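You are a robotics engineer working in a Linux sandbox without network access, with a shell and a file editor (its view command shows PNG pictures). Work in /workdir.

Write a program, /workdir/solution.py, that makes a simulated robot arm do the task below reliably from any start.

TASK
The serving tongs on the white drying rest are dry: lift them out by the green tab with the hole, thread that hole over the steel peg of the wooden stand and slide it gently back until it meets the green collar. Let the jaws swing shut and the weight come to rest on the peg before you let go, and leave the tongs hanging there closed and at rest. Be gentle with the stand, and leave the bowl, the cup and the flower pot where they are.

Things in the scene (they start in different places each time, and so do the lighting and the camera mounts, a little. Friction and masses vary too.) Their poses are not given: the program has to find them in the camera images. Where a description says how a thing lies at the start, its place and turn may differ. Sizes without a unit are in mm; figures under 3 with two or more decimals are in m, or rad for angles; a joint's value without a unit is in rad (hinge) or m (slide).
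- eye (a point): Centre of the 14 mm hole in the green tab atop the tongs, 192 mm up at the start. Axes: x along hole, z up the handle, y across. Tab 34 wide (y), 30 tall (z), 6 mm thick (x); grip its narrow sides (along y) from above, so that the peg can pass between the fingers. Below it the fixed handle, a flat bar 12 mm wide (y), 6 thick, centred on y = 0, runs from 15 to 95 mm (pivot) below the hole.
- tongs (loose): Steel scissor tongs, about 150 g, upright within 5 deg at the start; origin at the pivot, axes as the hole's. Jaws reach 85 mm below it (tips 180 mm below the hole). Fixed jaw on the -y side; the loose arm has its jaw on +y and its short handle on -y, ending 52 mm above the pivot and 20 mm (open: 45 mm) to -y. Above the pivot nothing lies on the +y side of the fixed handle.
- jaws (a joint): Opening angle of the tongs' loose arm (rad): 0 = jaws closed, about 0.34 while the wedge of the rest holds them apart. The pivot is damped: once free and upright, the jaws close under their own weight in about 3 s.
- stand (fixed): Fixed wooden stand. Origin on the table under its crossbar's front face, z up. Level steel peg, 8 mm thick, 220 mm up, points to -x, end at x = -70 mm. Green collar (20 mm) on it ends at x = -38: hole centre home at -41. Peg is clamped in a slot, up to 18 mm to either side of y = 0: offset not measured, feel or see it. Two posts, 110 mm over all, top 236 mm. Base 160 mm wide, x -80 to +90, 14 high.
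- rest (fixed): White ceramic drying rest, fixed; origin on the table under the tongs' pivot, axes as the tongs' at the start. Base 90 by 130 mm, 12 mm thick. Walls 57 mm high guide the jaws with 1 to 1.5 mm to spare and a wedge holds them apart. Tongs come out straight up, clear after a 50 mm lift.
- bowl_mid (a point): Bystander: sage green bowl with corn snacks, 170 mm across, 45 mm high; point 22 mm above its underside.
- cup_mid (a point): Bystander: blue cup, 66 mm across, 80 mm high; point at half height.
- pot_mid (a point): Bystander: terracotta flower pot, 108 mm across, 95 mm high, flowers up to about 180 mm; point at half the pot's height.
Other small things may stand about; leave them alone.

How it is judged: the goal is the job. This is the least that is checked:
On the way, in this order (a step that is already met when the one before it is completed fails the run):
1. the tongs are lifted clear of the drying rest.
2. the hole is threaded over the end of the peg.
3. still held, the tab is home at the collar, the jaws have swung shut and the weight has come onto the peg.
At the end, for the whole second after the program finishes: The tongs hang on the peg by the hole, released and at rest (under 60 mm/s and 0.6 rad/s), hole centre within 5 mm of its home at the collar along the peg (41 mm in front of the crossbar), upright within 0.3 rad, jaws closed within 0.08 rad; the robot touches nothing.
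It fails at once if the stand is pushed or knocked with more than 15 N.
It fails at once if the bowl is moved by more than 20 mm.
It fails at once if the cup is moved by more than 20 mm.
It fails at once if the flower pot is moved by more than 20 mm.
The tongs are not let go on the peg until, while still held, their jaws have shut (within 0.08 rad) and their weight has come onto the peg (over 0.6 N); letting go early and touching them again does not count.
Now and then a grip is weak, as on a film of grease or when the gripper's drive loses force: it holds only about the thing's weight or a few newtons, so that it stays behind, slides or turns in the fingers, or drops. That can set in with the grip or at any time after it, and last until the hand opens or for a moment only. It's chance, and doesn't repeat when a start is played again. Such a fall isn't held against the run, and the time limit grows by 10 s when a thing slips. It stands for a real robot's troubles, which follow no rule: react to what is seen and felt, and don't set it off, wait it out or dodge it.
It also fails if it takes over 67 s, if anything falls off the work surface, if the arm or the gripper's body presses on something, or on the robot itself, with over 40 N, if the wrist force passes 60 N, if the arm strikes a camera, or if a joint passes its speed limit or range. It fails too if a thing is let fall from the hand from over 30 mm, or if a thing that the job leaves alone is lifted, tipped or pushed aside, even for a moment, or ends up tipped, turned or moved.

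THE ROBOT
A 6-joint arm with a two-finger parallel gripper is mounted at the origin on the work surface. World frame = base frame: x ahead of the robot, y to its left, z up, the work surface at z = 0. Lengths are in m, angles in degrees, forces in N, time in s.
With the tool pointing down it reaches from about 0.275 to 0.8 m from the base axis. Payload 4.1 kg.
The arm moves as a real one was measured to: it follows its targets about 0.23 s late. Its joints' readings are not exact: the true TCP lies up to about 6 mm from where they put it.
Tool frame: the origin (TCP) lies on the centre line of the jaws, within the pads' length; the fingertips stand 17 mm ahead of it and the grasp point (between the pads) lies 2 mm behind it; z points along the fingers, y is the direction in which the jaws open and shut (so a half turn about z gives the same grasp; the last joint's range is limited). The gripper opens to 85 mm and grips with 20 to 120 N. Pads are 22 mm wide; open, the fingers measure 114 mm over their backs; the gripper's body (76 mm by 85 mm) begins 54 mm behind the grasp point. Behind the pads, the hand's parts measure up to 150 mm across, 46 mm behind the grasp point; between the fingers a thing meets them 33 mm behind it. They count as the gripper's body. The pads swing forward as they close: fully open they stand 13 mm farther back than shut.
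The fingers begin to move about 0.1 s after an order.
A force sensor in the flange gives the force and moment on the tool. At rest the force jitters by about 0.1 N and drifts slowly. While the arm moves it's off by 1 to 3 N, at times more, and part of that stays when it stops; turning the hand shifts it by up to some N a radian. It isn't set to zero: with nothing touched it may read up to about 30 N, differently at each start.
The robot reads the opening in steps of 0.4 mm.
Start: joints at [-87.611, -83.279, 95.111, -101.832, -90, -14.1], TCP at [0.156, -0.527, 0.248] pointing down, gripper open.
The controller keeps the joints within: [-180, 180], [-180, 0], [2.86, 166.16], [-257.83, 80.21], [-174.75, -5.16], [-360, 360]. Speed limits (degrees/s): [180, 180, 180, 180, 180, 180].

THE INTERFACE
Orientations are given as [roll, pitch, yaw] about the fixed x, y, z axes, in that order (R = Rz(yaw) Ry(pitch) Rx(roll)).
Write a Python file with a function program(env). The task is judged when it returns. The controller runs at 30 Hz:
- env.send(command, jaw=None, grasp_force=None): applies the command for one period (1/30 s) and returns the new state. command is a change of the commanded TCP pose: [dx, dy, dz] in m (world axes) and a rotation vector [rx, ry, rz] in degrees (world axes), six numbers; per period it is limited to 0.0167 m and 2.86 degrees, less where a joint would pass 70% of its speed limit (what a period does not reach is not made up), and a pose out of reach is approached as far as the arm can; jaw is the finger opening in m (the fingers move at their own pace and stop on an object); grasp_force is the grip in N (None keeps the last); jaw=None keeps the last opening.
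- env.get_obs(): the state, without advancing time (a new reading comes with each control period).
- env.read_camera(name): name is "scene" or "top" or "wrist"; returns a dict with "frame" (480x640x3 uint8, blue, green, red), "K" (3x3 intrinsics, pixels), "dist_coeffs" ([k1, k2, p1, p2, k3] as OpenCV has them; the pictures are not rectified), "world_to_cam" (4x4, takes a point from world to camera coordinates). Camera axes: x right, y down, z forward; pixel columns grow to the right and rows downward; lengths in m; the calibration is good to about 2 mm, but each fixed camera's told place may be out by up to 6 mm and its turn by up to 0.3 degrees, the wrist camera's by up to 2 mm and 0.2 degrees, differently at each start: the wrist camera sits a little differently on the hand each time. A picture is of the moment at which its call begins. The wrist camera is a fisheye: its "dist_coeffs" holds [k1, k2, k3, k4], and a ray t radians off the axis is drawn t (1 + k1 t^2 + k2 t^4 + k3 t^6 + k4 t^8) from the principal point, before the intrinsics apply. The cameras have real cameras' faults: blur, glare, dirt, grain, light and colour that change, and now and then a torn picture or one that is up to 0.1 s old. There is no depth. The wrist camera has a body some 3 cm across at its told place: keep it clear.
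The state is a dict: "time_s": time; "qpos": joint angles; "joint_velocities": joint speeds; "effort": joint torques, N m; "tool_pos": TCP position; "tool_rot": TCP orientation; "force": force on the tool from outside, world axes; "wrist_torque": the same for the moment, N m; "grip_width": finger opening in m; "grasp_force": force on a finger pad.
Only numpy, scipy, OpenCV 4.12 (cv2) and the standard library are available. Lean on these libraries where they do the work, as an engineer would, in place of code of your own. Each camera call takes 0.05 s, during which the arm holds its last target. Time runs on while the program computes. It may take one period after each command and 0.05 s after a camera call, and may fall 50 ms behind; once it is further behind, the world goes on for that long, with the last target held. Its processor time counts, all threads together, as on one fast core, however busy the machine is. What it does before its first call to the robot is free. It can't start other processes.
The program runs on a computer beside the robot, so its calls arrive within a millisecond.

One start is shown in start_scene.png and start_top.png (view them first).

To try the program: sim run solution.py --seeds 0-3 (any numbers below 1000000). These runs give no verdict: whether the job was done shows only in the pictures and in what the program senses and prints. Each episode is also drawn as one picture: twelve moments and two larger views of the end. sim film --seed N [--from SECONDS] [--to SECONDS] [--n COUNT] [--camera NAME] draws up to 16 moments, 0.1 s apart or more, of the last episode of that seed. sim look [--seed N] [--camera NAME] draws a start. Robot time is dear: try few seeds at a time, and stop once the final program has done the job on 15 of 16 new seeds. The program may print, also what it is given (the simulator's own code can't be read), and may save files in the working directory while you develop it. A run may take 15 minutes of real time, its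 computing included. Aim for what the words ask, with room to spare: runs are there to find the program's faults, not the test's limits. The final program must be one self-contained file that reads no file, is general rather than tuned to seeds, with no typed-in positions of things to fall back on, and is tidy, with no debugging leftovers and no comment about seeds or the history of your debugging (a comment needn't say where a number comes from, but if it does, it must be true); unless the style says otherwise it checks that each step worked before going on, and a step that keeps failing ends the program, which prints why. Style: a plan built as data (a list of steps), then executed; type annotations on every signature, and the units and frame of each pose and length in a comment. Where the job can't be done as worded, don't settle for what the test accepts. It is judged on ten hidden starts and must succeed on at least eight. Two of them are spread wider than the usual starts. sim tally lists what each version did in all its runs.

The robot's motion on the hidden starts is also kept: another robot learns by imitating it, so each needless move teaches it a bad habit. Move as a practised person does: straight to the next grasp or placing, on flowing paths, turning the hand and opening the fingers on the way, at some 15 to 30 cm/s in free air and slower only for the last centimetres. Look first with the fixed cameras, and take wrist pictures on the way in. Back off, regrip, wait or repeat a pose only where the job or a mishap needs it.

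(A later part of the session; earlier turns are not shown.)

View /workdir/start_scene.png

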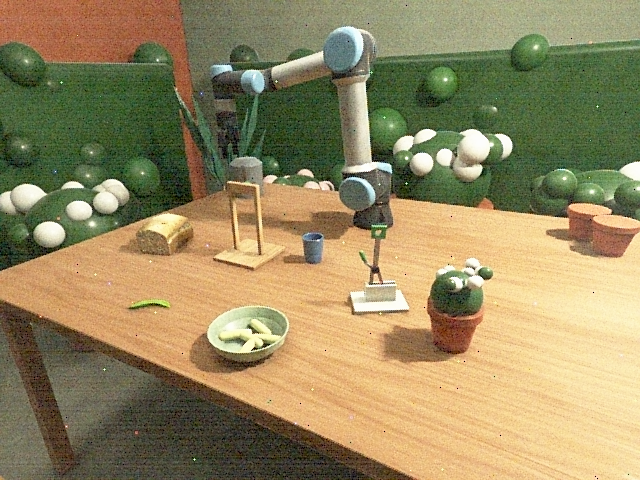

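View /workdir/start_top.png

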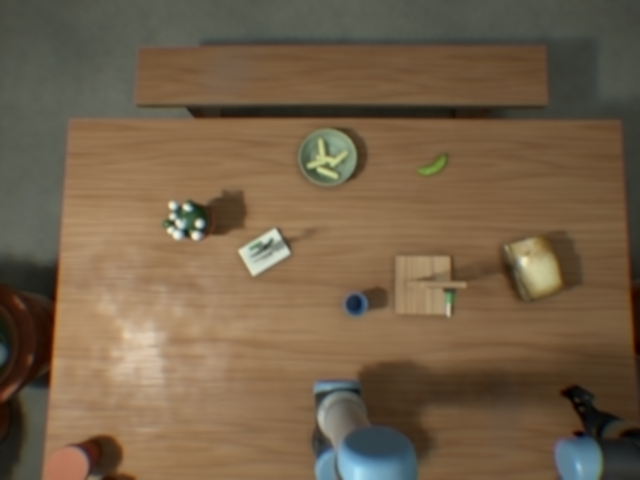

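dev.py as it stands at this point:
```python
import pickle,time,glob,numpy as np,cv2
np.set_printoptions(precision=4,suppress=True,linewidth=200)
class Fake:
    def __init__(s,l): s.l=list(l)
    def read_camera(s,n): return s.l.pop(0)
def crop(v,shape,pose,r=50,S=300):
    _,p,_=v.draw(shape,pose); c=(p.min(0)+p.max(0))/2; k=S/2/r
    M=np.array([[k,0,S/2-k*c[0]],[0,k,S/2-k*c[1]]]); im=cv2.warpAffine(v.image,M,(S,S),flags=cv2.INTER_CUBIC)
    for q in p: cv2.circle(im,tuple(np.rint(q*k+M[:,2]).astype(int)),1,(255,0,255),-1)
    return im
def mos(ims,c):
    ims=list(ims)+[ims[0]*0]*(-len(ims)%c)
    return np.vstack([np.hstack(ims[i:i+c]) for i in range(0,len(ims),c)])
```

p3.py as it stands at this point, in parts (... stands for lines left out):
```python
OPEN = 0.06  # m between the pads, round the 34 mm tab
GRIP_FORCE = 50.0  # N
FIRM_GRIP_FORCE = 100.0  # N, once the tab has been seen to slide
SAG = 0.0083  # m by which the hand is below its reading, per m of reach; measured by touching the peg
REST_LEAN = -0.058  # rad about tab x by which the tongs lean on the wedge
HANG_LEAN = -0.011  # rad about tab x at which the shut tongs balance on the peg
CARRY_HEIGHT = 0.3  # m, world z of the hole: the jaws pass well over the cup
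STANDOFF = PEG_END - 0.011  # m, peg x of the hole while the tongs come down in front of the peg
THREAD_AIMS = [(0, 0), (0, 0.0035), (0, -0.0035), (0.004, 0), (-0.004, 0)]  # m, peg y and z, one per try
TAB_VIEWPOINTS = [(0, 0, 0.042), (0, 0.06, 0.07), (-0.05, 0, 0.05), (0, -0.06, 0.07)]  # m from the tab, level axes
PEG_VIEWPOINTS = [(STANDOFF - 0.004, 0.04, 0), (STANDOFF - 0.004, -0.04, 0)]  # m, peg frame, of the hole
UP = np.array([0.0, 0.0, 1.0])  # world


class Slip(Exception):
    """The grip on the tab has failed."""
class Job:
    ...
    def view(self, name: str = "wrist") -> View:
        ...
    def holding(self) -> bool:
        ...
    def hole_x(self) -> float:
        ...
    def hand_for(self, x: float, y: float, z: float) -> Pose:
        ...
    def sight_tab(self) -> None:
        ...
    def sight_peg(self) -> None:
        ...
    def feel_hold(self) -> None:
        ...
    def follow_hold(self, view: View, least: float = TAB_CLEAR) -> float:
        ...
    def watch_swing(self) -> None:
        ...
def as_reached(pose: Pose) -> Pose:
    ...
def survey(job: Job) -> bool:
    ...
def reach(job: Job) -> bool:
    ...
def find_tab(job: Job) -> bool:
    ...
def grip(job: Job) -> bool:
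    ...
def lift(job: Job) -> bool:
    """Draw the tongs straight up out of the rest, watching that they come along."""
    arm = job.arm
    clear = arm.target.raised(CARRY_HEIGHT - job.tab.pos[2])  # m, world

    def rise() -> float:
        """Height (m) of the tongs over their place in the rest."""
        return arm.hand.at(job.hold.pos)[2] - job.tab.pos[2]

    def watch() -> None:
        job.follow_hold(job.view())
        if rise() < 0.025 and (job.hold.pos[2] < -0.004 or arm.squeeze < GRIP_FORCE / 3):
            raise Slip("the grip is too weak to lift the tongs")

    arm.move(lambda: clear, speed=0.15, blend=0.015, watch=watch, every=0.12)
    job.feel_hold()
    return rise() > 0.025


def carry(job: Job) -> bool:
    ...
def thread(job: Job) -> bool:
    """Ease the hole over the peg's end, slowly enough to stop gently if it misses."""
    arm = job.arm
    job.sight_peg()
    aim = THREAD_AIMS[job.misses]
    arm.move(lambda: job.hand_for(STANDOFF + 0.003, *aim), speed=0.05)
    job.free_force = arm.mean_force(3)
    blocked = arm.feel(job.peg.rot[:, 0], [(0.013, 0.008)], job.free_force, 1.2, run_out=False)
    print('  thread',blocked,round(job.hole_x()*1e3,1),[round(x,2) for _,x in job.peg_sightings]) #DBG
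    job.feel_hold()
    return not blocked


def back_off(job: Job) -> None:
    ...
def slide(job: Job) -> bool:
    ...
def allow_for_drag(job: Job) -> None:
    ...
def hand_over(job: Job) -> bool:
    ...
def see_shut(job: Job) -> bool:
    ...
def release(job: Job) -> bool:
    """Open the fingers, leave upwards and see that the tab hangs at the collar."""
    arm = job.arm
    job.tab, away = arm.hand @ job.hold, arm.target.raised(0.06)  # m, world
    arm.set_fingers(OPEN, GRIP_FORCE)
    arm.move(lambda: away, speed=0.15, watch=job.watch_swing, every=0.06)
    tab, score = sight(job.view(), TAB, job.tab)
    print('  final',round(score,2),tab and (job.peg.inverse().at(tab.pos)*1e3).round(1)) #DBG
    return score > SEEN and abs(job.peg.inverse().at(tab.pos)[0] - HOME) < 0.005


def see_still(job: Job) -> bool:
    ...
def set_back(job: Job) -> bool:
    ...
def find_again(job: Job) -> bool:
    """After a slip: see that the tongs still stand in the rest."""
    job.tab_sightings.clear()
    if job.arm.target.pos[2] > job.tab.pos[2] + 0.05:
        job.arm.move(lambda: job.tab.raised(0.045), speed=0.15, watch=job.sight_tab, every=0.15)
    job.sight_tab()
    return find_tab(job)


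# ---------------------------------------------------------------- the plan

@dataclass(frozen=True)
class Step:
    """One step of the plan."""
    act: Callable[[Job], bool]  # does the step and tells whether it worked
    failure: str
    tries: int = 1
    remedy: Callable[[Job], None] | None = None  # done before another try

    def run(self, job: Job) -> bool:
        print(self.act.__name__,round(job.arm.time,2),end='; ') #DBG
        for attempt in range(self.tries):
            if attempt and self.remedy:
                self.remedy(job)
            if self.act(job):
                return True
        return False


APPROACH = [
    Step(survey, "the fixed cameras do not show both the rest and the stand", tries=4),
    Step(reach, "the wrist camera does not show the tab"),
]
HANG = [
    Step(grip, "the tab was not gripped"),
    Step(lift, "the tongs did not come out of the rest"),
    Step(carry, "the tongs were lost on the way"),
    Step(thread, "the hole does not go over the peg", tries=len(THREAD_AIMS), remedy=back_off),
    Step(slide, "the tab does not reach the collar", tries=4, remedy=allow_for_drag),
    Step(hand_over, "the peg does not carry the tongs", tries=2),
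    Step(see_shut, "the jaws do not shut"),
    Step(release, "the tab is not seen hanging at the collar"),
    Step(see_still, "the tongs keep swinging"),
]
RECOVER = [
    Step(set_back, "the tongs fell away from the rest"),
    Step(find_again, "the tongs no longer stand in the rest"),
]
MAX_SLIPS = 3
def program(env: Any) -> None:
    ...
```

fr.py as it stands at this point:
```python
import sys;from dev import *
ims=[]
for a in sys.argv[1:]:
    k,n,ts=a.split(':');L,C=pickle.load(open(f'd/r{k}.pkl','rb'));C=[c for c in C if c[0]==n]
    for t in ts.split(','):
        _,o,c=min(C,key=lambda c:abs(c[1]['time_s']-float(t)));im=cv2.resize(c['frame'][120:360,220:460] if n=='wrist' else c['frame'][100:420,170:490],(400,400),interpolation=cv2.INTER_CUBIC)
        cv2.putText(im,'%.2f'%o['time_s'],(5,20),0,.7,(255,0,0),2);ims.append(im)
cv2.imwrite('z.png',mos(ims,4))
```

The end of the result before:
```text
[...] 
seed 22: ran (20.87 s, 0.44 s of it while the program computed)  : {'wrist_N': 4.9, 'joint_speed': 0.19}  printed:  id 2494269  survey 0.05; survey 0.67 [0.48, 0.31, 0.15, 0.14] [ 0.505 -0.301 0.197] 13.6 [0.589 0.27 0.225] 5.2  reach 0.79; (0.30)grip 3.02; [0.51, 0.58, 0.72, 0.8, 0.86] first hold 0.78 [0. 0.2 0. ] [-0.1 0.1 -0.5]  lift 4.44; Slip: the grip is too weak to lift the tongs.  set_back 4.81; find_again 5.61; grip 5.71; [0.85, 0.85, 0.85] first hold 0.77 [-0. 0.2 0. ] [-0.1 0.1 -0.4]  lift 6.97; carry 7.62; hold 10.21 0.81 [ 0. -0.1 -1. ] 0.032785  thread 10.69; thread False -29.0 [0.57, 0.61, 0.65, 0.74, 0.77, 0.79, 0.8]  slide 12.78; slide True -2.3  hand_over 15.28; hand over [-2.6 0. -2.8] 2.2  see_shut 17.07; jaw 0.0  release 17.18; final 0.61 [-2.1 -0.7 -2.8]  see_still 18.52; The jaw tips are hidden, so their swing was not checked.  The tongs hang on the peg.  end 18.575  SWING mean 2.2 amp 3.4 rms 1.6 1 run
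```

```bash
cd /workdir; python3 - <<'E'
def rep(s,a,b):
    assert s.count(a)==1,(a,s.count(a)); return s.replace(a,b)
s=open('p3.py').read()
s=rep(s,"    return not blocked\n","    return not blocked or job.hole_x() > PEG_END\n")
s=rep(s,"(0, 0.06, 0.07), (-0.05, 0, 0.05),","(-0.05, 0, 0.05), (0, 0.06, 0.07),")
s=rep(s,"    job.feel_hold()\n    # In a weak","    print(f\"The peg took up {support:.1f} N.\")\n    job.feel_hold()\n    # In a weak")
s=rep(s,"    return score > SEEN and abs(job.peg.inverse().at(tab.pos)[0] - HOME) < 0.005\n","""    off_home = abs(job.peg.inverse().at(tab.pos)[0] - HOME)  # m along the peg
    return score > SEEN and off_home < 0.005
""")
# the look after the release becomes a step of its own, so that one bad picture can be taken again
s=rep(s,'"""Open the fingers, leave upwards and see that the tab hangs at the collar."""','"""Open the fingers and leave upwards, already watching the swing."""')
s=rep(s,"every=0.06)\n",'''every=0.06)
    return arm.opening > OPEN - 0.005


def see_hanging(job: Job) -> bool:
    """See that the tab has stayed on the peg, at the collar."""
''')
s=rep(s,'''    Step(release, "the tab is not seen hanging at the collar"),
    Step(see_still, "the tongs keep swinging"),
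''','''    Step(release, "the fingers do not open"),
    Step(see_still, "the tongs keep swinging"),
    Step(see_hanging, "the tab is not seen hanging at the collar", tries=4),
''')
open('p3.py','w').write(s)
E
cat p1.py p2.py p3.py | grep -v '#DBG' > solution.py; awk 'length>120' solution.py; wc -l solution.py; python3 -m pyflakes solution.py; sed -n '/-- motion/,$p' solution.py
python3 - <<'E'
from dev import *
im=np.full((640,1500,3),255,np.uint8)
for r,k in enumerate((8050792,909952)):
    L,C=pickle.load(open(f'd/r{k}.pkl','rb'));t=np.array([o['time_s'] for _,_,o in L]);P=np.array([o['tool_pos'] for _,_,o in L])
    v=np.linalg.norm(np.diff(P,axis=0),axis=1)/np.diff(t);yaw=np.array([o['tool_rot'][2] for _,_,o in L]);b=315+320*r
    for g in (0,100,200,300): im[b-g]=200
    for y,c in((v*1000,(0,0,255)),((P[1:,2]-.15)*1500,(255,0,0)),((yaw[1:]+80)*2,(0,150,0))): cv2.polylines(im,[np.c_[t[1:]*80,b-y].astype(np.int32)],False,c)
cv2.imwrite('z.png',im)
E
```

View /workdir/z.png

```text
823 solution.py
# ---------------------------------------------------------------- motion

PERIOD = 1 / 30  # s
LAG = 0.23  # s by which the arm trails its target
FAST = 0.28  # m/s in free air
ACCELERATION = 0.7  # m/s^2
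MAX_STRIDE = 0.015  # m per period, within the controller's limit
TURN_RATE = 1.0  # rad/s
SENSOR_TO_TCP = 0.25  # m, lever between the force sensor and the TCP below it
HAND_IN_TOOL = np.diag([1.0, -1.0, -1.0])


class Arm:
    """Moves the hand frame along rounded paths whose waypoints may change on the way."""

    def __init__(self, env: Any) -> None:
        self.env = env
        self.target = self.hand  # m, world: the commanded hand frame
        self.velocity = np.zeros(3)  # m/s, world, of the target
        self.sent_at = self.time

    @property
    def time(self) -> float:
        return self.env.get_obs()["time_s"]

    @property
    def hand(self) -> Pose:
        """Measured hand frame (m, world)."""
        state = self.env.get_obs()
        tool = Rotation.from_euler("xyz", state["tool_rot"], degrees=True).as_matrix()
        return Pose(np.array(state["tool_pos"]), tool @ HAND_IN_TOOL)

    @property
    def force(self) -> Array:
        """Force at the TCP (N, world) plus an unknown offset; its level part comes from the quieter moment."""
        state = self.env.get_obs()
        moment = state["wrist_torque"]
        return np.array([-moment[1] / SENSOR_TO_TCP, moment[0] / SENSOR_TO_TCP, state["force"][2]])

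    @property
    def opening(self) -> float:
        """Gap between the pads (m)."""
        return self.env.get_obs()["grip_width"]

    @property
    def squeeze(self) -> float:
        """Force on a pad (N)."""
        return self.env.get_obs()["grasp_force"]

    def send(self, shift: Vector = (0, 0, 0), turn: Vector = (0, 0, 0), **fingers: float) -> None:
        """Shift (m, world) and turn (rotation vector, rad, world) the target over one period."""
        self.env.send([*shift, *np.degrees(turn)], **fingers)
        self.target = Pose(self.target.pos + shift, Rotation.from_rotvec(turn).as_matrix() @ self.target.rot)
        self.sent_at = self.time

    def move(self, goal: Callable[[], Pose], speed: float = FAST, blend: float = 0.0,
             watch: Callable[[], None] | None = None, every: float = 0.0) -> None:
        """Steer the target to goal() (m, world) at speed (m/s), calling watch every so many s.

        With a blend (m), return that far short of the goal, still moving, to flow into the next move.
        """
        watched_at = self.time
        while True:
            pose = goal()
            gap = pose.pos - self.target.pos
            turn = Rotation.from_matrix(pose.rot @ self.target.rot.T).as_rotvec()
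            distance, angle = np.linalg.norm(gap), np.linalg.norm(turn)
            if distance < blend or (distance < 2e-4 and angle < 2e-3):
                break
            span = PERIOD + min(self.time - self.sent_at, 0.05)  # s, makes up for a camera call
            wanted = min(speed, np.sqrt(1.2 * ACCELERATION * distance), 7 * distance)
            self.velocity += limited(gap * wanted / (distance + 1e-9) - self.velocity, ACCELERATION * span)
            share = min(1.0, 1.3 * span * max(np.linalg.norm(self.velocity), 0.01) / (distance + 1e-3))
            self.send(limited(self.velocity * span, MAX_STRIDE), limited(turn * share, TURN_RATE * PERIOD))
            if watch and self.time - watched_at >= every:
                watch()
                watched_at = self.time
        if not blend:
            self.velocity = np.zeros(3)

    def settle(self, within: float) -> None:
        """Give the arm a moment to come within so many m of its target."""
        for _ in range(20):
            if np.linalg.norm(self.hand.pos - self.target.pos) < within:
                break
            self.send()

    def halt(self) -> None:
        """Stop short by drawing the target halfway back to the trailing hand."""
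        self.velocity = np.zeros(3)
        back = limited((self.hand.pos - self.target.pos) / 4, MAX_STRIDE)
        self.send(back)
        self.send(back)
        self.mean_force(6)

    def mean_force(self, periods: int) -> Array:
        """Hold still and average the force (N, world)."""
        readings = []
        for _ in range(periods):
            self.send()
            readings.append(self.force)
        return np.mean(readings, 0)

    def set_fingers(self, opening: float, force: float) -> None:
        """Drive the fingers to an opening (m) with a force (N) and wait until they stop."""
        self.send(jaw=opening, grasp_force=force)
        seen = []
        while len(seen) < 7 or (np.ptp(seen[-3:]) > 2e-4 and len(seen) < 45):
            self.send()
            seen.append(self.opening)

    def feel(self, direction: Array, legs: Sequence[tuple[float, float]], zero: Array, limit: float,
             run_out: bool = True) -> bool:
        """Go along a unit direction (world) in legs of (m, m/s); stop, and return True, on meeting something.

        That is when the force pushes back by limit N more than the reading zero (N, world).
        With run_out, keep feeling until the trailing arm has finished the way.
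        """
        strides = []
        for length, speed in legs:
            count = round(length / speed / PERIOD)
            strides += [length / count for _ in range(count)]
        pushes = [0.0]
        for stride in strides + [0.0] * round(run_out * LAG / PERIOD):
            self.send(direction * stride)
            pushes.append((zero - self.force) @ direction)
            if np.mean(pushes[-2:]) > limit:
                self.send(direction * ((self.hand.pos - self.target.pos) @ direction))
                return True
        return False


def limited(vector: Array, length: float) -> Array:
    """The vector, shortened to the given length if it is longer."""
    return vector * min(1.0, length / (np.linalg.norm(vector) + 1e-12))


# ---------------------------------------------------------------- the job

OPEN = 0.06  # m between the pads, round the 34 mm tab
GRIP_FORCE = 50.0  # N
FIRM_GRIP_FORCE = 100.0  # N, once the tab has been seen to slide
SAG = 0.0083  # m by which the hand is below its reading, per m of reach; measured by touching the peg
REST_LEAN = -0.058  # rad about tab x by which the tongs lean on the wedge
HANG_LEAN = -0.011  # rad about tab x at which the shut tongs balance on the peg
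CARRY_HEIGHT = 0.3  # m, world z of the hole: the jaws pass well over the cup
STANDOFF = PEG_END - 0.011  # m, peg x of the hole while the tongs come down in front of the peg
THREAD_AIMS = [(0, 0), (0, 0.0035), (0, -0.0035), (0.004, 0), (-0.004, 0)]  # m, peg y and z, one per try
TAB_VIEWPOINTS = [(0, 0, 0.042), (-0.05, 0, 0.05), (0, 0.06, 0.07), (0, -0.06, 0.07)]  # m from the tab, level axes
PEG_VIEWPOINTS = [(STANDOFF - 0.004, 0.04, 0), (STANDOFF - 0.004, -0.04, 0)]  # m, peg frame, of the hole
UP = np.array([0.0, 0.0, 1.0])  # world


class Slip(Exception):
    """The grip on the tab has failed."""


@dataclass
class Job:
    """The arm and what is known about the scene."""
    arm: Arm
    mount: Pose  # m, hand frame: the wrist camera
    surveyed_tab: Pose | None = None  # m, world, by the fixed cameras
    surveyed_peg: Pose | None = None  # m, world, by the fixed cameras
    tab: Pose | None = None  # m, world: the tab where it stands in the rest or hangs on the peg
    peg: Pose | None = None  # m, world
    hold: Pose | None = None  # m, hand frame: the gripped tab
    hold_seen: bool = False  # whether a clear picture has confirmed the hold
    tab_sightings: list[Sighting] = field(default_factory=list)  # m, world, by the wrist camera
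    peg_sightings: list[Sighting] = field(default_factory=list)  # m, world, by the wrist camera
    swing: list[tuple[float, float | None]] = field(default_factory=list)  # s and m (tab y) of the jaw tips
    free_force: Array | None = None  # N, world: the reading with the tongs held clear of the peg
    misses: int = 0  # tries at threading that met the peg's end

    def view(self, name: str = "wrist") -> View:
        return View.take(self.arm.env, name)

    def holding(self) -> bool:
        """Whether the pads are a tab's width apart."""
        return abs(self.arm.opening - 0.034) < 0.005

    def hole_x(self) -> float:
        """Peg x (m) of the held hole."""
        return self.peg.inverse().at(self.arm.hand.at(self.hold.pos))[0]

    def hand_for(self, x: float, y: float, z: float) -> Pose:
        """Hand frame (m, world) that puts the hole at x, y, z (m, peg frame) with the tongs in balance."""
        return self.peg.moved((x, y, z), (HANG_LEAN, 0, 0)) @ self.hold.inverse()

    def sight_tab(self) -> None:
        """Correct the tab from a wrist picture; the peg shares the top camera's error, so it moves along."""
        tab, score = sight(self.view(), TAB, self.surveyed_tab)
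        if score > TAB_SEEN:
            self.tab_sightings.append((tab, score))
            self.tab = consensus(self.tab_sightings)
            if not self.peg_sightings:
                self.peg = Pose(self.surveyed_peg.pos + self.tab.pos - self.surveyed_tab.pos, self.peg.rot)

    def sight_peg(self) -> None:
        """Correct the peg, and the tab in the fingers, from a wrist picture."""
        view = self.view()
        self.follow_hold(view)
        peg, score = sight(view, PEG, self.surveyed_peg, yaw_error=0.015)
        if score > SEEN:
            self.peg_sightings.append((peg, score))
            self.peg = consensus(self.peg_sightings)

    def feel_hold(self) -> None:
        if not self.holding():
            raise Slip("the tab is not between the pads")

    def follow_hold(self, view: View, least: float = TAB_CLEAR) -> float:
        """Find the tab in the fingers; returns how far (m, tab z) it has slid down since the last time."""
        self.feel_hold()
        held = view.camera @ self.mount.inverse() @ self.hold  # m, world, at the picture's own moment
        if not self.hold_seen:
            tab, score = sight(view, TAB, held)
            if score > least:
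                self.hold, self.hold_seen = self.hold @ held.inverse() @ tab, True
            return 0.0
        tab, score = search(view, TAB, held, grid(0, 0.001, 0.02, 0.001) - (0, 0, 0.01))
        shift = held.inverse().at(refine(view, TAB, tab, (0, 0.001, 0.003, 0, 0, 0)).pos)
        if score < least or abs(shift[2]) < 0.0015:
            return 0.0
        print(f"The tab has slid {-1000 * shift[2]:.1f} mm down the fingers.")
        self.hold, self.misses = self.hold.moved(shift), 0
        self.arm.send(grasp_force=FIRM_GRIP_FORCE)
        return -shift[2]

    def watch_swing(self) -> None:
        self.swing.append((self.arm.time, tips_offset(self.view("scene"), self.tab)))


def as_reached(pose: Pose) -> Pose:
    """The pose (m, world) that the sagging arm reads when it is truly at the given one."""
    return pose.raised(SAG * np.hypot(*pose.pos[:2]))


def survey(job: Job) -> bool:
    """Find the rest, the stand and the peg in its slot with the fixed cameras."""
    top, scene = (View.take(job.arm.env, name, 3) for name in ("top", "scene"))
    rest, rest_score = find_fixture(top, scene, REST, 2)[0]
    pegs = []
    for stand, stand_score in find_fixture(top, scene, STAND, 4):
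        peg, peg_score = search(top, PEG, stand.moved(PEG_ON_PLATE), grid(0, 0.018, 0, 0.001))
        pegs.append((peg, (2 * stand_score + peg_score) / 3))
    peg, peg_score = max(pegs, key=lambda entry: entry[1])
    job.tab = job.surveyed_tab = as_reached(rest.moved(TAB_ON_PLATE, (REST_LEAN, 0, 0)))
    job.peg = job.surveyed_peg = as_reached(peg)
    return min(rest_score, peg_score) > SEEN


def reach(job: Job) -> bool:
    """Arc over the stand's height to just above the tab, sighting it on the way down."""
    arm, start = job.arm, job.arm.target
    part = 0.15 / np.linalg.norm(job.tab.pos - start.pos)  # share of the way spent climbing: the first 0.15 m
    x, y, _ = start.pos + part * (job.tab.pos - start.pos)
    crest = Pose.level((x, y, CARRY_HEIGHT), start.yaw + part * (job.tab.yaw - start.yaw))  # m, world
    arm.send(jaw=OPEN)
    arm.move(lambda: crest, blend=0.05)
    arm.move(lambda: job.tab.raised(0.1), blend=0.04)
    arm.move(lambda: job.tab.raised(0.03), speed=0.15, blend=0.015, watch=job.sight_tab, every=0.09)
    return find_tab(job)


def find_tab(job: Job) -> bool:
    """Make sure of the tab before the fingers go down; step aside if a glint off the steel hides it."""
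    job.sight_tab()
    for viewpoint in TAB_VIEWPOINTS:
        if len(job.tab_sightings) < 2:
            aside = Pose(Pose.level(job.tab.pos, job.tab.yaw).at(viewpoint), job.tab.rot)  # m, world
            job.arm.move(lambda: aside, speed=0.15, watch=job.sight_tab, every=0.09)
            job.arm.settle(0.005)
            job.sight_tab()
            job.sight_tab()
    if np.linalg.norm((job.arm.target.pos - job.tab.pos)[:2]) > 0.01:
        job.arm.move(lambda: job.tab.raised(0.045), speed=0.15, blend=0.004, watch=job.sight_tab, every=0.09)
    return len(job.tab_sightings) >= 2


def grip(job: Job) -> bool:
    """Come down round the tab and close on its narrow sides, level with the hole."""
    arm = job.arm
    arm.move(lambda: job.tab.moved((0, 0, 0.025)), speed=0.08, blend=0.008, watch=job.sight_tab, every=0.09)
    arm.move(lambda: job.tab, speed=0.08, blend=0.005, watch=job.sight_tab, every=0.15)
    arm.move(lambda: job.tab, speed=0.08)
    arm.settle(0.001)
    arm.set_fingers(0.0, GRIP_FORCE)
    job.hold, job.hold_seen = arm.hand.inverse() @ job.tab, False
    job.follow_hold(job.view())
    return job.holding()


def lift(job: Job) -> bool:
    """Draw the tongs straight up out of the rest, watching that they come along."""
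    arm = job.arm
    clear = arm.target.raised(CARRY_HEIGHT - job.tab.pos[2])  # m, world

    def rise() -> float:
        """Height (m) of the tongs over their place in the rest."""
        return arm.hand.at(job.hold.pos)[2] - job.tab.pos[2]

    def watch() -> None:
        job.follow_hold(job.view())
        if rise() < 0.025 and (job.hold.pos[2] < -0.004 or arm.squeeze < GRIP_FORCE / 3):
            raise Slip("the grip is too weak to lift the tongs")

    arm.move(lambda: clear, speed=0.15, blend=0.015, watch=watch, every=0.12)
    job.feel_hold()
    return rise() > 0.025


def carry(job: Job) -> bool:
    """Cross to the stand and come down close in front of the peg, sighting it on the way."""
    arm = job.arm
    above = CARRY_HEIGHT - job.peg.pos[2]  # m, peg z
    front = STANDOFF - 0.026  # m, peg x at which the crossing ends
    corner_x, corner_y = -0.03, 0.14  # m, peg frame: passing outside this point clears the near post
    x, y, _ = job.peg.inverse().at(arm.target.pos)
    if x - front > (corner_x - front) * abs(y) / corner_y:
        arm.move(lambda: job.hand_for(corner_x, np.copysign(corner_y, y), above), blend=0.04, watch=job.feel_hold)
    arm.move(lambda: job.hand_for(front, 0, above), blend=0.04, watch=job.feel_hold)
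    arm.move(lambda: job.hand_for(STANDOFF, 0, above - 0.015), speed=0.14, blend=0.012,
             watch=job.sight_peg, every=0.09)
    arm.move(lambda: job.hand_for(STANDOFF, 0, 0), speed=0.12, blend=0.001, watch=job.sight_peg, every=0.09)
    for viewpoint in PEG_VIEWPOINTS:
        if len(job.peg_sightings) < 2:
            arm.move(lambda: job.hand_for(*viewpoint), speed=0.1, watch=job.sight_peg, every=0.09)
            arm.move(lambda: job.hand_for(STANDOFF, 0, 0), speed=0.1, watch=job.sight_peg, every=0.09)
    if not job.peg_sightings:
        print("Glare hides the peg from the wrist camera; going by the top camera and by feel.")
    return job.holding()


def thread(job: Job) -> bool:
    """Ease the hole over the peg's end, slowly enough to stop gently if it misses."""
    arm = job.arm
    job.sight_peg()
    aim = THREAD_AIMS[job.misses]
    arm.move(lambda: job.hand_for(STANDOFF + 0.003, *aim), speed=0.05)
    job.free_force = arm.mean_force(3)
    blocked = arm.feel(job.peg.rot[:, 0], [(0.013, 0.008)], job.free_force, 1.2, run_out=False)
    job.feel_hold()
    return not blocked or job.hole_x() > PEG_END


def back_off(job: Job) -> None:
    """Draw straight back from the peg's end, to try again with the next aim."""
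    arm = job.arm
    job.misses += 1
    back = Pose(arm.target.pos + job.peg.rot[:, 0] * (STANDOFF - job.hole_x()), arm.target.rot)  # m, world
    arm.move(lambda: back, speed=0.03)
    arm.settle(0.001)


def slide(job: Job) -> bool:
    """Slide the tab along the peg until it touches the collar."""
    arm = job.arm
    to_go = HOME - job.peg.inverse().at(arm.target.at(job.hold.pos))[0]  # m along the peg
    quick = max(to_go - 0.005, 0.0)
    legs = [(quick, 0.025), (max(to_go - quick, 0.0) + 0.004, 0.004)]
    touched = arm.feel(job.peg.rot[:, 0], legs, job.free_force, 1.2)
    job.feel_hold()
    if touched and job.hole_x() > HOME - 0.003:
        return True
    # A weak grip lets the tab drag on the peg or give way in the pads, so look where it is.
    tab, score = sight(job.view(), TAB, arm.hand @ job.hold)
    if score > SEEN:
        job.hold = arm.hand.inverse() @ tab
    return score > SEEN and abs(job.hole_x() - HOME) < 0.002


def allow_for_drag(job: Job) -> None:
    """Take the peg's present drag as the level from which to feel for the collar."""
    job.free_force = job.arm.mean_force(8)


def hand_over(job: Job) -> bool:
    """Ease the push on the collar and lower the tongs until the peg carries their weight."""
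    arm = job.arm
    arm.send(-0.0003 * job.peg.rot[:, 0])
    arm.mean_force(6)
    zero = arm.mean_force(4)
    arm.feel(-UP, [(0.007, 0.003)], zero, 1.1)
    arm.mean_force(4)
    support = (arm.mean_force(4) - zero)[2]  # N
    print(f"The peg took up {support:.1f} N.")
    job.feel_hold()
    # In a weak grip the peg pushes the tab up the pads before that much force builds.
    return support > 1.1 or job.follow_hold(job.view(), least=SEEN) < 0


def see_shut(job: Job) -> bool:
    """Keep hold for as long as the jaws are still closing."""
    return any(jaw_angle(job.view(), job.arm.hand @ job.hold) < 0.07 for _ in range(100))


def release(job: Job) -> bool:
    """Open the fingers and leave upwards, already watching the swing."""
    arm = job.arm
    job.tab, away = arm.hand @ job.hold, arm.target.raised(0.06)  # m, world
    arm.set_fingers(OPEN, GRIP_FORCE)
    arm.move(lambda: away, speed=0.15, watch=job.watch_swing, every=0.06)
    return arm.opening > OPEN - 0.005


def see_hanging(job: Job) -> bool:
    """See that the tab has stayed on the peg, at the collar."""
    tab, score = sight(job.view(), TAB, job.tab)
    off_home = abs(job.peg.inverse().at(tab.pos)[0] - HOME)  # m along the peg
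    return score > SEEN and off_home < 0.005


def see_still(job: Job) -> bool:
    """Watch the jaw tips until they stay within 12 mm over a whole swing."""
    swing_time = 0.72  # s
    deadline = job.arm.time + 20
    while job.arm.time < deadline:
        job.watch_swing()
        since = job.arm.time - swing_time
        offsets = [y for time, y in job.swing if time >= since and y is not None]
        if job.swing[0][0] <= since and (not offsets or np.ptp(offsets) < 0.012):
            if not offsets:
                print("The jaw tips are hidden, so their swing was not checked.")
            return True
    return False


def set_back(job: Job) -> bool:
    """After a slip: stop, lower the tongs into the rest if they are still held over it, and open."""
    arm = job.arm
    arm.halt()
    if job.holding():
        job.follow_hold(job.view())
        rise = arm.target.at(job.hold.pos)[2] - job.tab.pos[2]  # m
        arm.feel(-UP, [(rise - 0.005, 0.025), (min(rise, 0.005), 0.01)], arm.force, 5.0)
    arm.set_fingers(OPEN, GRIP_FORCE)
    return np.linalg.norm((arm.hand.pos - job.tab.pos)[:2]) < 0.1


def find_again(job: Job) -> bool:
    """After a slip: see that the tongs still stand in the rest."""
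    job.tab_sightings.clear()
    if job.arm.target.pos[2] > job.tab.pos[2] + 0.05:
        job.arm.move(lambda: job.tab.raised(0.045), speed=0.15, watch=job.sight_tab, every=0.15)
    job.sight_tab()
    return find_tab(job)


# ---------------------------------------------------------------- the plan

@dataclass(frozen=True)
class Step:
    """One step of the plan."""
    act: Callable[[Job], bool]  # does the step and tells whether it worked
    failure: str
    tries: int = 1
    remedy: Callable[[Job], None] | None = None  # done before another try

    def run(self, job: Job) -> bool:
        for attempt in range(self.tries):
            if attempt and self.remedy:
                self.remedy(job)
            if self.act(job):
                return True
        return False


APPROACH = [
    Step(survey, "the fixed cameras do not show both the rest and the stand", tries=4),
    Step(reach, "the wrist camera does not show the tab"),
]
HANG = [
    Step(grip, "the tab was not gripped"),
    Step(lift, "the tongs did not come out of the rest"),
    Step(carry, "the tongs were lost on the way"),
    Step(thread, "the hole does not go over the peg", tries=len(THREAD_AIMS), remedy=back_off),
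    Step(slide, "the tab does not reach the collar", tries=4, remedy=allow_for_drag),
    Step(hand_over, "the peg does not carry the tongs", tries=2),
    Step(see_shut, "the jaws do not shut"),
    Step(release, "the fingers do not open"),
    Step(see_still, "the tongs keep swinging"),
    Step(see_hanging, "the tab is not seen hanging at the collar", tries=4),
]
RECOVER = [
    Step(set_back, "the tongs fell away from the rest"),
    Step(find_again, "the tongs no longer stand in the rest"),
]
MAX_SLIPS = 3


def program(env: Any) -> None:
    """Work through the plan; a slip replaces what is left of it by the recovery and a new grip."""
    arm = Arm(env)
    job = Job(arm, mount=arm.hand.inverse() @ View.take(env, "wrist").camera)
    plan, slips = APPROACH + HANG, 0
    while plan:
        step = plan.pop(0)
        try:
            if not step.run(job):
                print(f"Stopped: {step.failure}.")
                return
        except Slip as slip:
            slips += 1
            if slips > MAX_SLIPS:
                print(f"Stopped: the grip keeps failing, {slip}.")
                return
            print(f"Slip: {slip}.")
            plan = RECOVER + HANG
    print("The tongs hang on the peg.")
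```

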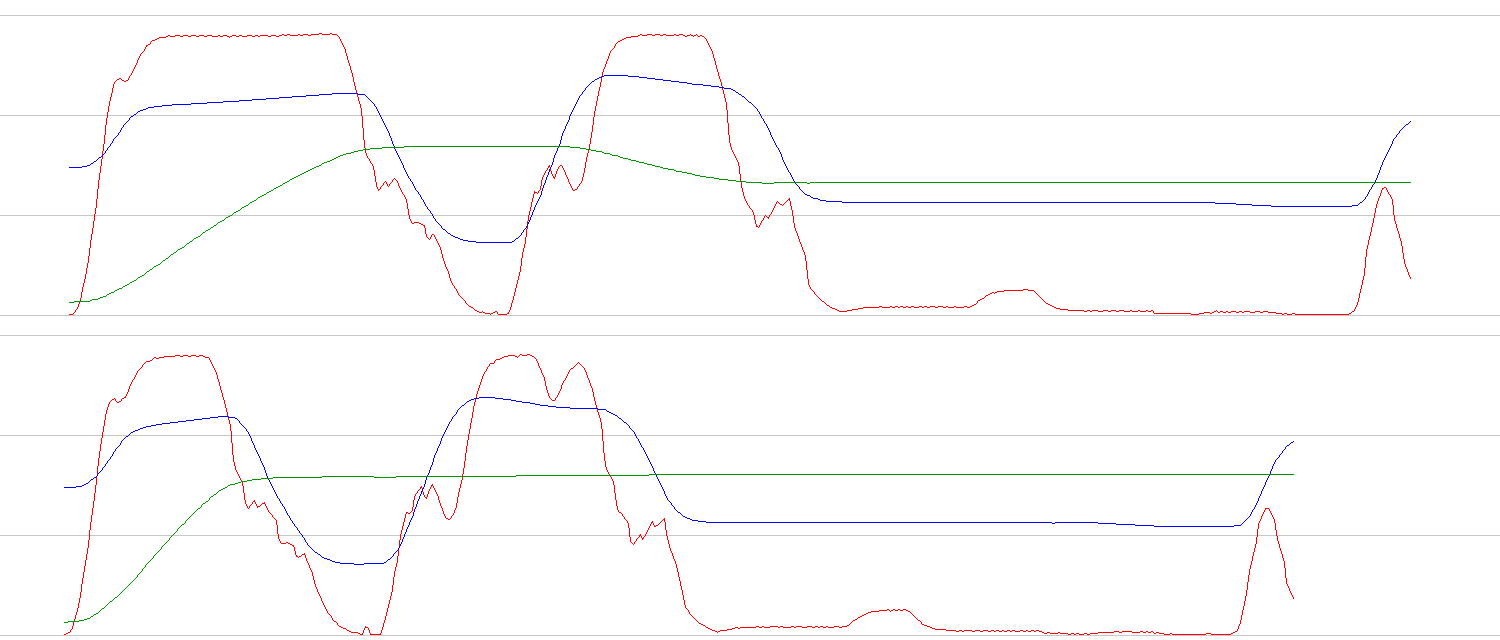

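```bash
cd /workdir; python3 - <<'E'
def rep(s,a,b):
    assert s.count(a)==1,(a,s.count(a)); return s.replace(a,b)
s=open('p3.py').read()
s=rep(s,"    arm.halt()\n","    arm.halt()\n    aside = np.linalg.norm((arm.hand.pos - job.tab.pos)[:2])  # m, level distance from the rest\n    if aside > (0.005 if job.holding() else 0.1):\n        return False\n")
s=rep(s,"    return np.linalg.norm((arm.hand.pos - job.tab.pos)[:2]) < 0.1\n","    return arm.opening > OPEN - 0.005\n")
s=rep(s,'"the tongs fell away from the rest"','"the grip failed away from the rest, where the tongs cannot be gripped anew"')
s=rep(s,"least=SEEN) < 0","least=TAB_SEEN) < 0")
s=rep(s,"    return score > SEEN and off_home","    print(f\"The tab is seen {1000 * off_home:.1f} mm from its home at the collar (match {score:.2f}).\")\n    return score > SEEN and off_home")
s=rep(s,"+ 0.004, 0.004)]\n","+ 0.004, 0.004)]  # m along the peg, m/s\n")
s=rep(s,"    aim = THREAD_AIMS[job.misses]\n","    aim = THREAD_AIMS[job.misses]  # m, peg y and z\n")
i=s.index("def see_hanging");j=s.index("def see_still");k=s.index("def set_back")
s=s[:i]+s[j:k]+s[i:j]+s[k:]
open('p3.py','w').write(s)
E
cat p1.py p2.py p3.py | grep -v '#DBG' > solution.py
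cat > fin.sh <<'E'
sim run solution.py --seeds $1 | sed 's/  */ /g; s/peaks.*limit)//' | tr '\n' ' ' | sed 's/seed /\nseed /g'; echo
E
sh fin.sh 100-107
```

```text

seed 100: ran (17.11 s, 0.42 s of it while the program computed)  : {'wrist_N': 5.04, 'joint_speed': 0.25}  printed:  The peg took up 3.1 N.  The tab is seen 0.2 mm from its home at the collar (match 0.56).  The tongs hang on the peg. 
seed 101: ran (17.78 s, 0.43 s of it while the program computed)  : {'wrist_N': 5.24, 'joint_speed': 0.19}  printed:  The tab has slid 1.7 mm down the fingers.  The peg took up 3.1 N.  The tab is seen 0.3 mm from its home at the collar (match 0.54).  The tongs hang on the peg. 
seed 102: ran (18.6 s, 0.48 s of it while the program computed)  : {'wrist_N': 4.72, 'joint_speed': 0.26}  printed:  The peg took up 2.5 N.  The jaw tips are hidden, so their swing was not checked.  The tab is seen 0.7 mm from its home at the collar (match 0.57).  The tongs hang on the peg. 
seed 103: ran (16.4 s, 0.42 s of it while the program computed)  : {'wrist_N': 4.18, 'joint_speed': 0.19}  printed:  The peg took up 2.1 N.  The tab is seen 0.0 mm from its home at the collar (match 0.67).  The tongs hang on the peg. 
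seed 104: ran (18.17 s, 0.42 s of it while the program computed)  : {'wrist_N': 5.12, 'joint_speed': 0.23}  printed:  The peg took up 2.4 N.  The jaw tips are hidden, so their swing was not checked.  The tab is seen 0.5 mm from its home at the collar (match 0.63).  The tongs hang on the peg. 
seed 105: ran (17.93 s, 0.43 s of it while the program computed)  : {'wrist_N': 4.25, 'joint_speed': 0.23}  printed:  The peg took up 2.1 N.  The tab is seen 0.6 mm from its home at the collar (match 0.63).  The tongs hang on the peg. 
seed 106: ran (16.56 s, 0.42 s of it while the program computed)  : {'wrist_N': 5.45, 'joint_speed': 0.2}  printed:  The peg took up 2.6 N.  The tab is seen 0.5 mm from its home at the collar (match 0.66).  The tongs hang on the peg. 
seed 107: ran (17.16 s, 0.41 s of it while the program computed)  : {'wrist_N': 5.02, 'joint_speed': 0.3}  printed:  The tab has slid 2.1 mm down the fingers.  The peg took up 2.5 N.  The jaw tips are hidden, so their swing was not checked.  The tab is seen 1.0 mm from its home at the collar (match 0.64).  The tongs hang on the peg. 
seed 100 drawn, picture: /workdir/pics/film_61_100.png 
seed 101 drawn, picture: /workdir/pics/film_61_101.png 
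seed 102 drawn, picture: /workdir/pics/film_61_102.png 
seed 103 drawn, picture: /workdir/pics/film_61_103.png 
seed 104 drawn, picture: /workdir/pics/film_61_104.png 
seed 105 drawn, picture: /workdir/pics/film_61_105.png 
seed 106 drawn, picture: /workdir/pics/film_61_106.png 
seed 107 drawn, picture: /workdir/pics/film_61_107.png 8 run
```

```bash
cd /workdir; sh fin.sh 108-115 | grep -v drawn; python3 - <<'E'
from dev import *
ims=[]
for s in range(100,116):
    im=cv2.imread(sorted(glob.glob(f'pics/film_*_{s}.png'))[-1])[-450:,:600][130:330,215:415];im=cv2.resize(im,(340,340),interpolation=cv2.INTER_CUBIC);cv2.putText(im,str(s),(5,22),0,.8,(255,0,0),2);ims.append(im)
cv2.imwrite('z.png',mos(ims,4))
E
```

View /workdir/z.png

```text

seed 108: ran (17.51 s, 0.44 s of it while the program computed)  : {'wrist_N': 4.88, 'joint_speed': 0.24}  printed:  The peg took up 2.5 N.  The tab is seen 0.5 mm from its home at the collar (match 0.57).  The tongs hang on the peg. 
seed 109: ran (18.87 s, 0.42 s of it while the program computed)  : {'wrist_N': 4.33, 'joint_speed': 0.19}  printed:  Slip: the grip is too weak to lift the tongs.  The tab has slid 10.1 mm down the fingers.  The peg took up 2.4 N.  The jaw tips are hidden, so their swing was not checked.  The tab is seen 0.4 mm from its home at the collar (match 0.64).  The tongs hang on the peg. 
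seed 110: ran (20.18 s, 0.45 s of it while the program computed)  : {'wrist_N': 4.94, 'joint_speed': 0.21}  printed:  The peg took up 2.9 N.  The tab is seen 0.4 mm from its home at the collar (match 0.52).  The tongs hang on the peg. 
seed 111: ran (21.43 s, 0.43 s of it while the program computed)  : {'wrist_N': 4.48, 'joint_speed': 0.26}  printed:  Slip: the grip is too weak to lift the tongs.  The tab has slid 9.4 mm down the fingers.  The peg took up 2.9 N.  The tab is seen 0.1 mm from its home at the collar (match 0.63).  The tongs hang on the peg. 
seed 112: ran (18.01 s, 0.49 s of it while the program computed)  : {'wrist_N': 5.13, 'joint_speed': 0.27}  printed:  The peg took up 2.5 N.  The tab is seen 0.6 mm from its home at the collar (match 0.63).  The tongs hang on the peg. 
seed 113: ran (18.42 s, 0.48 s of it while the program computed)  : {'wrist_N': 4.36, 'joint_speed': 0.28}  printed:  The peg took up 2.7 N.  The tab is seen 0.2 mm from its home at the collar (match 0.63).  The tongs hang on the peg. 
seed 114: ran (19.37 s, 0.45 s of it while the program computed)  : {'wrist_N': 4.28, 'joint_speed': 0.19}  printed:  Slip: the grip is too weak to lift the tongs.  The tab has slid 10.3 mm down the fingers.  The peg took up 2.1 N.  The tab is seen 0.1 mm from its home at the collar (match 0.65).  The tongs hang on the peg. 
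seed 115: ran (16.89 s, 0.42 s of it while the program computed)  : {'wrist_N': 5.01, 'joint_speed': 0.19}  printed:  The peg took up 2.7 N.  The tab is seen 0.7 mm from its home at the collar (match 0.65).  The tongs hang on the peg.
```

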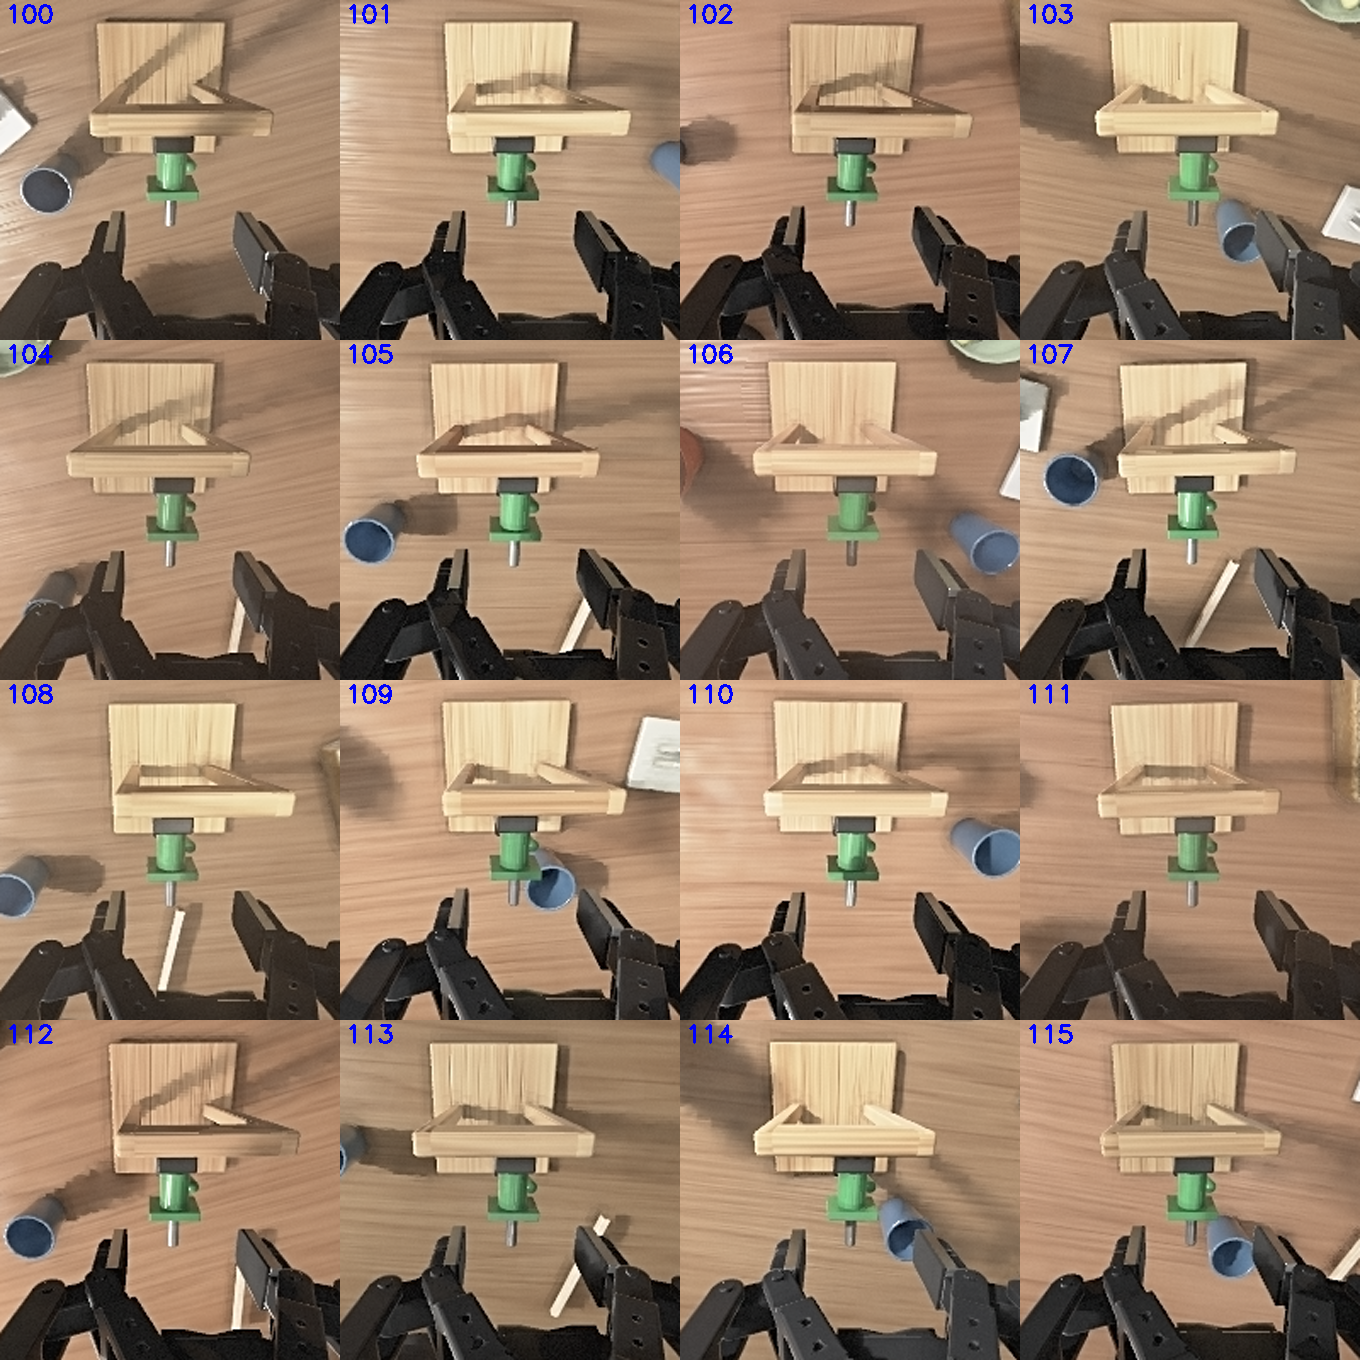

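```bash
cd /workdir; sim tally | tail -30; python3 - <<'E'
import ast
t=ast.parse(open('solution.py').read())
print([f.name for f in ast.walk(t) if isinstance(f,ast.FunctionDef) and (f.returns is None or any(a.annotation is None and a.arg!='self' for a in f.args.args))])
E
python3 -m pyflakes solution.py; grep -niE 'dbg|seed|open\(|pickle' solution.py; cp $(ls pics/film_*_109.png) z.png; mkdir -p dev_files; mv d *.sh $(ls *.py | grep -v solution.py) top.png scene.png wr.png dev_files/; ls
```

View /workdir/z.png

```text
version 1, cap.py: 12 runs, on seeds 0-11; peak wrist force 0 N, highest fall 0 mm, largest shift of a thing to be left alone 0 mm
version 2, e1.py: 3 runs, on seeds 0-2; peak wrist force 1 N, highest fall 0 mm, largest shift of a thing to be left alone 0 mm
version 3, run.py: 2 runs, on seeds 0-1; peak wrist force 5 N, highest fall 0 mm, largest shift of a thing to be left alone 0 mm
version 4, run.py: 4 runs, on seeds 1-4; peak wrist force 5 N, highest fall 0 mm, largest shift of a thing to be left alone 0 mm
version 5, run.py: 5 runs, on seeds 1-5; peak wrist force 5 N, highest fall 0 mm, largest shift of a thing to be left alone 0 mm
version 6, run.py: 7 runs, on seeds 0,6-11; peak wrist force 5 N, highest fall 0 mm, largest shift of a thing to be left alone 0 mm
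version 7, run.py: 12 runs, on seeds 20-31; peak wrist force 61 N, highest fall 0 mm, largest shift of a thing to be left alone 0 mm
version 8, run.py: 5 runs, on seeds 9,23-26; peak wrist force 6 N, highest fall 0 mm, largest shift of a thing to be left alone 0 mm
version 9, run.py: 1 runs, on seeds 20; peak wrist force 7 N, highest fall 0 mm, largest shift of a thing to be left alone 0 mm
version 10, run.py: 1 runs, on seeds 21; peak wrist force 5 N, highest fall 0 mm, largest shift of a thing to be left alone 0 mm
version 11, run.py: 1 runs, on seeds 22; peak wrist force 5 N, highest fall 8 mm, largest shift of a thing to be left alone 0 mm
version 12, solution.py as it stands: 16 runs, on seeds 100-115; peak wrist force 6 N, highest fall 0 mm, largest shift of a thing to be left alone 0 mm
[]
dev_files
pics
solution.py
start_scene.png
start_top.png
z.png
```

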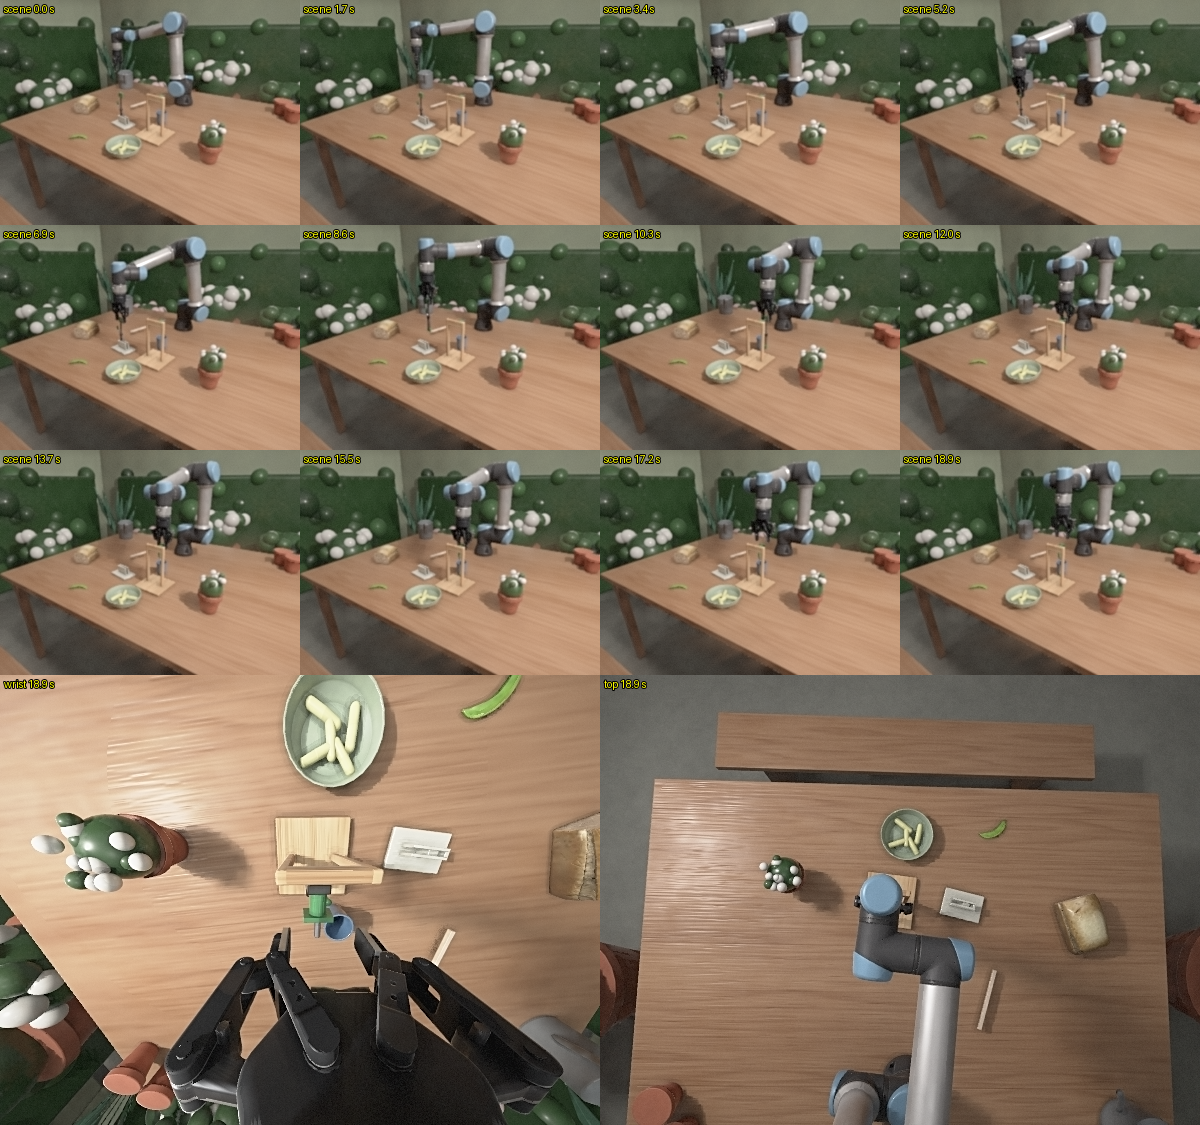

